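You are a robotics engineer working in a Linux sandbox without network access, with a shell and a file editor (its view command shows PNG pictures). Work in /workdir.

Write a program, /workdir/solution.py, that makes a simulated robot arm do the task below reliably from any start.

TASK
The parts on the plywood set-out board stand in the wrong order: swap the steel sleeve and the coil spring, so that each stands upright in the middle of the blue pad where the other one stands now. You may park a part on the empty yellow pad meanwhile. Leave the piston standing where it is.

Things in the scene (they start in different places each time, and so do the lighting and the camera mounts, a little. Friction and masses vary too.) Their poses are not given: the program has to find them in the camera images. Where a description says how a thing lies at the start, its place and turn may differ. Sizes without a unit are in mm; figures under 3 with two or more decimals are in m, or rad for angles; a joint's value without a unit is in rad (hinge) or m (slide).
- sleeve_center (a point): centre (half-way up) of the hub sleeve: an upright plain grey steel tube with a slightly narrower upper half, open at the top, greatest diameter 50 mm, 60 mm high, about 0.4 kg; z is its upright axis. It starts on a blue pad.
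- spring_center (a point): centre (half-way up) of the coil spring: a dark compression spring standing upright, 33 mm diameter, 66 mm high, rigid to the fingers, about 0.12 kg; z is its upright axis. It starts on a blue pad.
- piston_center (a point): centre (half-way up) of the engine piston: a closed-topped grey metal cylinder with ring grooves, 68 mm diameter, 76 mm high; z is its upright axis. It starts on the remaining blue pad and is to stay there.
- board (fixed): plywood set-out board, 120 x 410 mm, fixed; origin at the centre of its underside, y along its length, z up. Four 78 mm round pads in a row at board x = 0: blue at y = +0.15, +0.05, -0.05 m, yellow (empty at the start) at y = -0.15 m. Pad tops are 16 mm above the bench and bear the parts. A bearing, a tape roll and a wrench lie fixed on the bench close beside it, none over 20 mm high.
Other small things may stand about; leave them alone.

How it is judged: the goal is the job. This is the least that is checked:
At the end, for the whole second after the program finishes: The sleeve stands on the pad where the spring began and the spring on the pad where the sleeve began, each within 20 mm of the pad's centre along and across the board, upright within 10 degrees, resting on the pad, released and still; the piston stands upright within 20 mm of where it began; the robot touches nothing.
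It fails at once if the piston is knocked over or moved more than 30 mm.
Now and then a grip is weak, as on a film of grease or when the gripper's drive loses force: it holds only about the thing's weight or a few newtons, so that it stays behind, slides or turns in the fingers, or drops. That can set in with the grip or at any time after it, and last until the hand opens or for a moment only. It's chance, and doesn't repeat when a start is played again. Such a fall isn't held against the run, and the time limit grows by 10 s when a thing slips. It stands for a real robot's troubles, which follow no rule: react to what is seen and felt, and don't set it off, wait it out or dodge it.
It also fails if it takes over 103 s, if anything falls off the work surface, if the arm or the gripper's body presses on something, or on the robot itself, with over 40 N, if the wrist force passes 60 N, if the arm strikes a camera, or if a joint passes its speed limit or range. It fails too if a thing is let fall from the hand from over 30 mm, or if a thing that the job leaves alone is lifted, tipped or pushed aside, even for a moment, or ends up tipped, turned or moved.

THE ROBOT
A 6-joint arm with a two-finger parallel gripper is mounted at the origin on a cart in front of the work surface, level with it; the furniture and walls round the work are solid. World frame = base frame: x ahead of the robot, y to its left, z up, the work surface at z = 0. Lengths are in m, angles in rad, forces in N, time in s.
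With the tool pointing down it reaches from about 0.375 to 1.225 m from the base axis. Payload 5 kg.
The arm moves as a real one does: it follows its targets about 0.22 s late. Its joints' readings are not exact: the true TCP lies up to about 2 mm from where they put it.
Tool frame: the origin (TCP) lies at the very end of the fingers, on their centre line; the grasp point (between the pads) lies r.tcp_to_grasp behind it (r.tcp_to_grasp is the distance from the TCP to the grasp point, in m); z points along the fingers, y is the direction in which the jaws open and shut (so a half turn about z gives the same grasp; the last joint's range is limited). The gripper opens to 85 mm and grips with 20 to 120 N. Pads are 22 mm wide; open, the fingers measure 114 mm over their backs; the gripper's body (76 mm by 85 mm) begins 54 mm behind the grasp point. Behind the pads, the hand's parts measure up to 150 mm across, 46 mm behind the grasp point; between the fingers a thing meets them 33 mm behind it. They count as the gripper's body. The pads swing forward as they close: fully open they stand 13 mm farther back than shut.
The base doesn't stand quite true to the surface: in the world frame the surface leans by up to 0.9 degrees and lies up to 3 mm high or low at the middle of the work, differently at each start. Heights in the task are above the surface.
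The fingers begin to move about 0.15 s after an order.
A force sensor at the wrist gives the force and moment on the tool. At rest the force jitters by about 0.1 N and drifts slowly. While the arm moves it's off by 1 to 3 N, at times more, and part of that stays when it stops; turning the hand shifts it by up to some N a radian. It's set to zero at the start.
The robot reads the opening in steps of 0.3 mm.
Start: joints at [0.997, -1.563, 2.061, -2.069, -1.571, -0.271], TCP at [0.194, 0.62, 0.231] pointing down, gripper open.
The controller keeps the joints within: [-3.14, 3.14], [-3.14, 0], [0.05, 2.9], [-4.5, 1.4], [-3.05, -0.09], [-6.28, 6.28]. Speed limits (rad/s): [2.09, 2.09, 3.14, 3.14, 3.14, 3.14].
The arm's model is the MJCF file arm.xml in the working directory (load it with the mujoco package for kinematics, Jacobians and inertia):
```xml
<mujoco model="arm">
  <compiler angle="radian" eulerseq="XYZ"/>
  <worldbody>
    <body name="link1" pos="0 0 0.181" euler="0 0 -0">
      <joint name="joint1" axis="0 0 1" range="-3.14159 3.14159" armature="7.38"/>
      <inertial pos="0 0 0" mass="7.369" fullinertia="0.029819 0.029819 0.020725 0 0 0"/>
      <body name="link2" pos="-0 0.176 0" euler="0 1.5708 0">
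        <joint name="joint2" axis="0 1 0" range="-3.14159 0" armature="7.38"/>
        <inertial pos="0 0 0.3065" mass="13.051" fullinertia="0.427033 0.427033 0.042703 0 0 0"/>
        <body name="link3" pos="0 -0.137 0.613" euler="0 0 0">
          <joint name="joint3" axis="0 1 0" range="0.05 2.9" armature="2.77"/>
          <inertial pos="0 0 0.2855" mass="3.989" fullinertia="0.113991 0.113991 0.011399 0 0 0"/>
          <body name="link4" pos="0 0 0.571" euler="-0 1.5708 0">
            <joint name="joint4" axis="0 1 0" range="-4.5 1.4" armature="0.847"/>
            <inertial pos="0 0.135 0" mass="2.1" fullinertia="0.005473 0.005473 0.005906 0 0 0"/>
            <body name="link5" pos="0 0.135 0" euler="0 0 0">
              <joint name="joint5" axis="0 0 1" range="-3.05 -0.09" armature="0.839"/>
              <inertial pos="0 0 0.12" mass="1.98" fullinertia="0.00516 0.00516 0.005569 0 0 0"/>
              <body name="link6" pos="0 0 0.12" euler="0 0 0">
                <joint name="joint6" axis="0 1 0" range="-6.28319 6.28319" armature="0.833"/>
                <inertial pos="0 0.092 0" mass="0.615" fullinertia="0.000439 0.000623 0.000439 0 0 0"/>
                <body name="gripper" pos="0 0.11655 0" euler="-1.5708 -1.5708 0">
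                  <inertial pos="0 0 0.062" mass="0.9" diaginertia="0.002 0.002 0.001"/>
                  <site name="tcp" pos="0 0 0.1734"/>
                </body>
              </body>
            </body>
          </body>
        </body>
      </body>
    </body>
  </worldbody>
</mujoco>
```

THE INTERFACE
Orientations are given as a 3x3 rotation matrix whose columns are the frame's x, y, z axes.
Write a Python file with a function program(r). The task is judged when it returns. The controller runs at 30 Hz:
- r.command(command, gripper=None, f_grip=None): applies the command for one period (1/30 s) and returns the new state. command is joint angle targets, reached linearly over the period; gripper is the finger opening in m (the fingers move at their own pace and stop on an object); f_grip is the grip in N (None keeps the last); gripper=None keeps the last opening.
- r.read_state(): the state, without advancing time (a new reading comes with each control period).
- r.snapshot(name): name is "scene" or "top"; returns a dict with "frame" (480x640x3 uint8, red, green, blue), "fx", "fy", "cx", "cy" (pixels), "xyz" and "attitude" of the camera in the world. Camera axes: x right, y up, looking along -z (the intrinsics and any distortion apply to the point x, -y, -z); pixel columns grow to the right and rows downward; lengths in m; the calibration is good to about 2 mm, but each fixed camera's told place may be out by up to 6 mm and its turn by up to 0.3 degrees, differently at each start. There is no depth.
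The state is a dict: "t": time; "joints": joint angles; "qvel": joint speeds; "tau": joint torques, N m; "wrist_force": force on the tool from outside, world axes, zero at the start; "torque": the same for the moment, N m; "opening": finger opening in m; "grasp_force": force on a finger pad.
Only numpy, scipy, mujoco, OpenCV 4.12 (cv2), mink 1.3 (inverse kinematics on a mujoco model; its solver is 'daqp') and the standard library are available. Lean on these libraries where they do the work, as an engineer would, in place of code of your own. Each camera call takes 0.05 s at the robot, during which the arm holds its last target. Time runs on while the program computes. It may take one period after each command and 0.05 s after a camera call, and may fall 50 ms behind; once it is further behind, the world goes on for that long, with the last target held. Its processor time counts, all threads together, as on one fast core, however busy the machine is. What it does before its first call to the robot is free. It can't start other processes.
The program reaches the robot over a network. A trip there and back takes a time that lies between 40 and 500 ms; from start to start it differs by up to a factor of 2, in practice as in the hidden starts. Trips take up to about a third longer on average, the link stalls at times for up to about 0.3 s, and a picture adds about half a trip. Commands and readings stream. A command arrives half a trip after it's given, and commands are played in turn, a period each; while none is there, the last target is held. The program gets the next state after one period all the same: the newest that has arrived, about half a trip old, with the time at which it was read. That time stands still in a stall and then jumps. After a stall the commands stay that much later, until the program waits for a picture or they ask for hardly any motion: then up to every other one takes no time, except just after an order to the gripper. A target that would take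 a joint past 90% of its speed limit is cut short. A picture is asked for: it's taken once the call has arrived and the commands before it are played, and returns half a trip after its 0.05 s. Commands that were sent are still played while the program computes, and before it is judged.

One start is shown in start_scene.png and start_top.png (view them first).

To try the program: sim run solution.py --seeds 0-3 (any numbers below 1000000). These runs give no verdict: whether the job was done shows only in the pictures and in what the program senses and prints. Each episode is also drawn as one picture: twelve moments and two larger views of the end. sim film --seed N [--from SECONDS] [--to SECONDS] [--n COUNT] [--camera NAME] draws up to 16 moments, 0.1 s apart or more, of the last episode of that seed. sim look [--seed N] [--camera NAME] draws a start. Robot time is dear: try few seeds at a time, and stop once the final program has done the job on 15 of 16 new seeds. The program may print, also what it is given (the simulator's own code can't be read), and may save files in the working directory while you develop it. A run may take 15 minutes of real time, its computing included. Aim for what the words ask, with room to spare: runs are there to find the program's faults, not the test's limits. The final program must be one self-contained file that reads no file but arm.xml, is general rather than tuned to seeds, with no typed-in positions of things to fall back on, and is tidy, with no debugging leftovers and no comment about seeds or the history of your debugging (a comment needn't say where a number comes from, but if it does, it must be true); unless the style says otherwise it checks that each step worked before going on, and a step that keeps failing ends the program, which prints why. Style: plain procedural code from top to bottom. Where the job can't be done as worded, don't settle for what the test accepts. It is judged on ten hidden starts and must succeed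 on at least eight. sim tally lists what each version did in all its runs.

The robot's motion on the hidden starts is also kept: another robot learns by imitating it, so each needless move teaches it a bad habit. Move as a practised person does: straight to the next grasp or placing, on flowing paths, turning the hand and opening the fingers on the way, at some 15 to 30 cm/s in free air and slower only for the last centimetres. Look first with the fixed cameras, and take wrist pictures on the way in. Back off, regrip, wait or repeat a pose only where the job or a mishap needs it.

View /workdir/start_scene.png

View /workdir/start_top.png

```bash
cd /workdir; ls -la; sim --help; sim run --help; sim look --help; sim film --help; nproc; python -V
```

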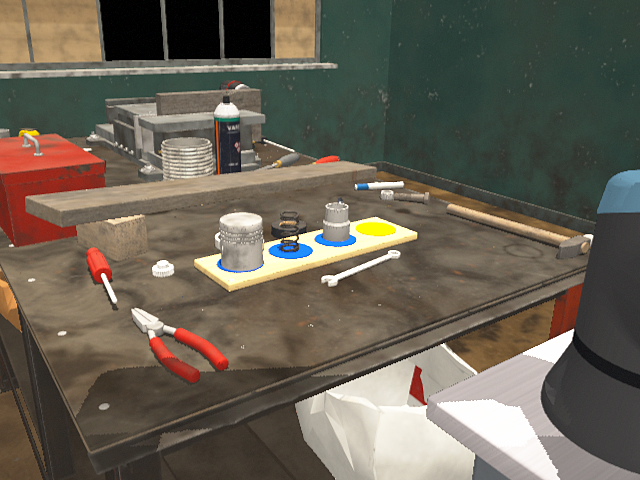

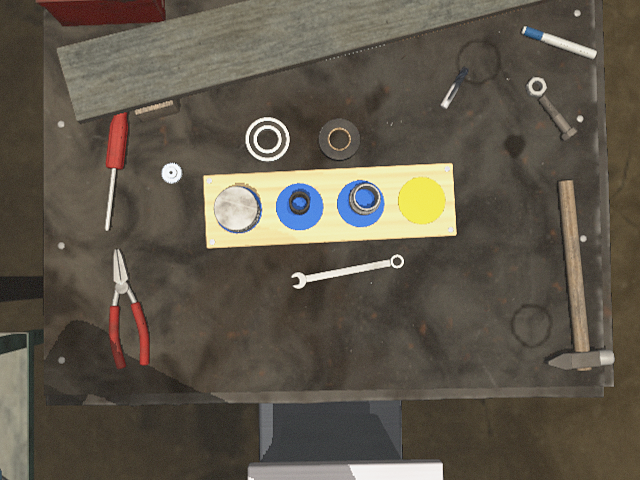

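```text
total 980
drwxr-xr-x  3 agent agent   4096 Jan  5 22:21 .
drwxr-xr-x 23 root  root    4096 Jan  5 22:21 ..
-rw-r--r--  1 agent agent   1916 Jan  1  1970 arm.xml
drwxr-xr-x  2 agent agent   4096 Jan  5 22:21 pics
-rw-r--r--  1 agent agent 473310 Jan  1  1970 start_scene.png
-rw-r--r--  1 agent agent 509512 Jan  1  1970 start_top.png
usage: sim [-h] {run,look,film,tally} ...

positional arguments:
  {run,look,film,tally}

options:
  -h, --help            show this help message and exit
usage: sim run [-h] [--seeds SEEDS] [--film] program

positional arguments:
  program

options:
  -h, --help     show this help message and exit
  --seeds SEEDS
  --film
usage: sim look [-h] [--seed SEED] [--camera CAMERA]

options:
  -h, --help       show this help message and exit
  --seed SEED
  --camera CAMERA
usage: sim film [-h] [--seed SEED] [--from START] [--to STOP] [--n N]
                [--camera CAMERA]

options:
  -h, --help       show this help message and exit
  --seed SEED
  --from START
  --to STOP
  --n N
  --camera CAMERA
4
Python 3.13.15
```

```bash
cd /workdir; for s in 1 2 3; do sim look --seed $s; done; ls pics
cat > grab.py <<'E'
import numpy as np, pickle, os, time
def program(r):
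    d={n:r.snapshot(n) for n in ("top","scene")}
    s=r.read_state()
    os.makedirs('data',exist_ok=True)
    k=len(os.listdir('data'))
    pickle.dump(d,open('data/%s.pkl'%time.time_ns(),'wb'))
    print(s, r.tcp_to_grasp,[a for a in dir(r) if a[0]!='_'])
    for n in d: print({k:v for k,v in d[n].items() if k!='frame'})
E
sim run grab.py --seeds 0-1; ls data
```

```text
picture: /workdir/pics/look_1.png
picture: /workdir/pics/look_2.png
picture: /workdir/pics/look_3.png
look_1.png
look_2.png
look_3.png
seed 0: ran (1.91 s)
  peaks (forces smoothed over 0.04 s; joint_speed as a share of its limit): {'wrist_N': 0.03, 'joint_speed': 0.0}
  printed:
    {'t': 0.5333, 'joints': array([ 0.99699572, -1.56329433,  2.0612018 , -2.06880009, -1.5707917 ,
           -0.27099603]), 'qvel': array([ 6.57288213e-04, -7.08574976e-04, -4.65720161e-05, -9.49537829e-04,
           -1.98453895e-04,  7.43469501e-05]), 'tau': array([ -0.09560496, -42.7089986 , -41.21938666,  -4.10477382,
            -0.07299489,  -0.0517433 ]), 'wrist_force': array([-0.08835362,  0.12389081,  0.04797501]), 'torque': array([-0.00103682, -0.01142853,  0.01475805]), 'grasp_force': 0.0, 'opening': 0.085544} 0.0187 ['MotionError', 'command', 'read_state', 'snapshot', 'tcp_to_grasp']
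    {'fx': 854.5731622438589, 'fy': 854.5731622438589, 'cx': 319.27818075109184, 'cy': 239.01694735045612, 'xyz': array([0.46376089, 0.05910745, 1.37939502]), 'attitude': array([[ 0.00268915,  0.99867947, -0.05130385],
           [-0.99997287,  0.00233372, -0.00698658],
           [-0.00685763,  0.05132124,  0.99865865]])}
    {'fx': 582.5592688148854, 'fy': 582.5592688148854, 'cx': 317.64777324654716, 'cy': 236.94746791668518, 'xyz': array([-0.21590188,  0.55436792,  0.36850138]), 'attitude': array([[-0.59687704,  0.2444776 , -0.76417832],
           [-0.80164927, -0.22102303,  0.55543431],
           [-0.03310976,  0.94412898,  0.32790886]])}
seed 1: ran (1.75 s)
  peaks (forces smoothed over 0.04 s; joint_speed as a share of its limit): {'wrist_N': 0.03, 'joint_speed': 0.0}
  printed:
    {'t': 0.3917, 'joints': array([ 0.9969973 , -1.56330681,  2.06119728, -2.06880348, -1.57080417,
           -0.27100186]), 'qvel': array([ 1.23214097e-05,  4.94867014e-04, -1.13995227e-03, -7.58030388e-05,
            2.57337137e-04,  1.29372676e-04]), 'tau': array([-7.05587127e-01, -4.17253894e+01, -4.17260220e+01, -3.99059475e+00,
           -4.70310737e-03,  5.68236166e-02]), 'wrist_force': array([-0.04123786, -0.05196771, -0.03651136]), 'torque': array([ 0.00201192, -0.00142885, -0.00588043]), 'grasp_force': 0.0, 'opening': 0.085544} 0.0187 ['MotionError', 'command', 'read_state', 'snapshot', 'tcp_to_grasp']
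    {'fx': 854.5731622438589, 'fy': 854.5731622438589, 'cx': 319.27818075109184, 'cy': 239.01694735045612, 'xyz': array([0.48022378, 0.06106033, 1.37259264]), 'attitude': array([[-0.0192312 ,  0.99970888, -0.01457109],
           [-0.99978979, -0.01912506,  0.00738947],
           [ 0.00710864,  0.01471013,  0.99986653]])}
    {'fx': 582.5592688148854, 'fy': 582.5592688148854, 'cx': 317.64777324654716, 'cy': 236.94746791668518, 'xyz': array([-0.19525247,  0.57611277,  0.37245932]), 'attitude': array([[-0.56744077,  0.27774637, -0.77515671],
           [-0.82341028, -0.1884936 ,  0.53522488],
           [ 0.00254469,  0.94198042,  0.33565818]])}
2 run
1799187698220097873.pkl
1799187699415620058.pkl
```

View /workdir/pics/look_1.png

View /workdir/pics/look_2.png

View /workdir/pics/look_3.png

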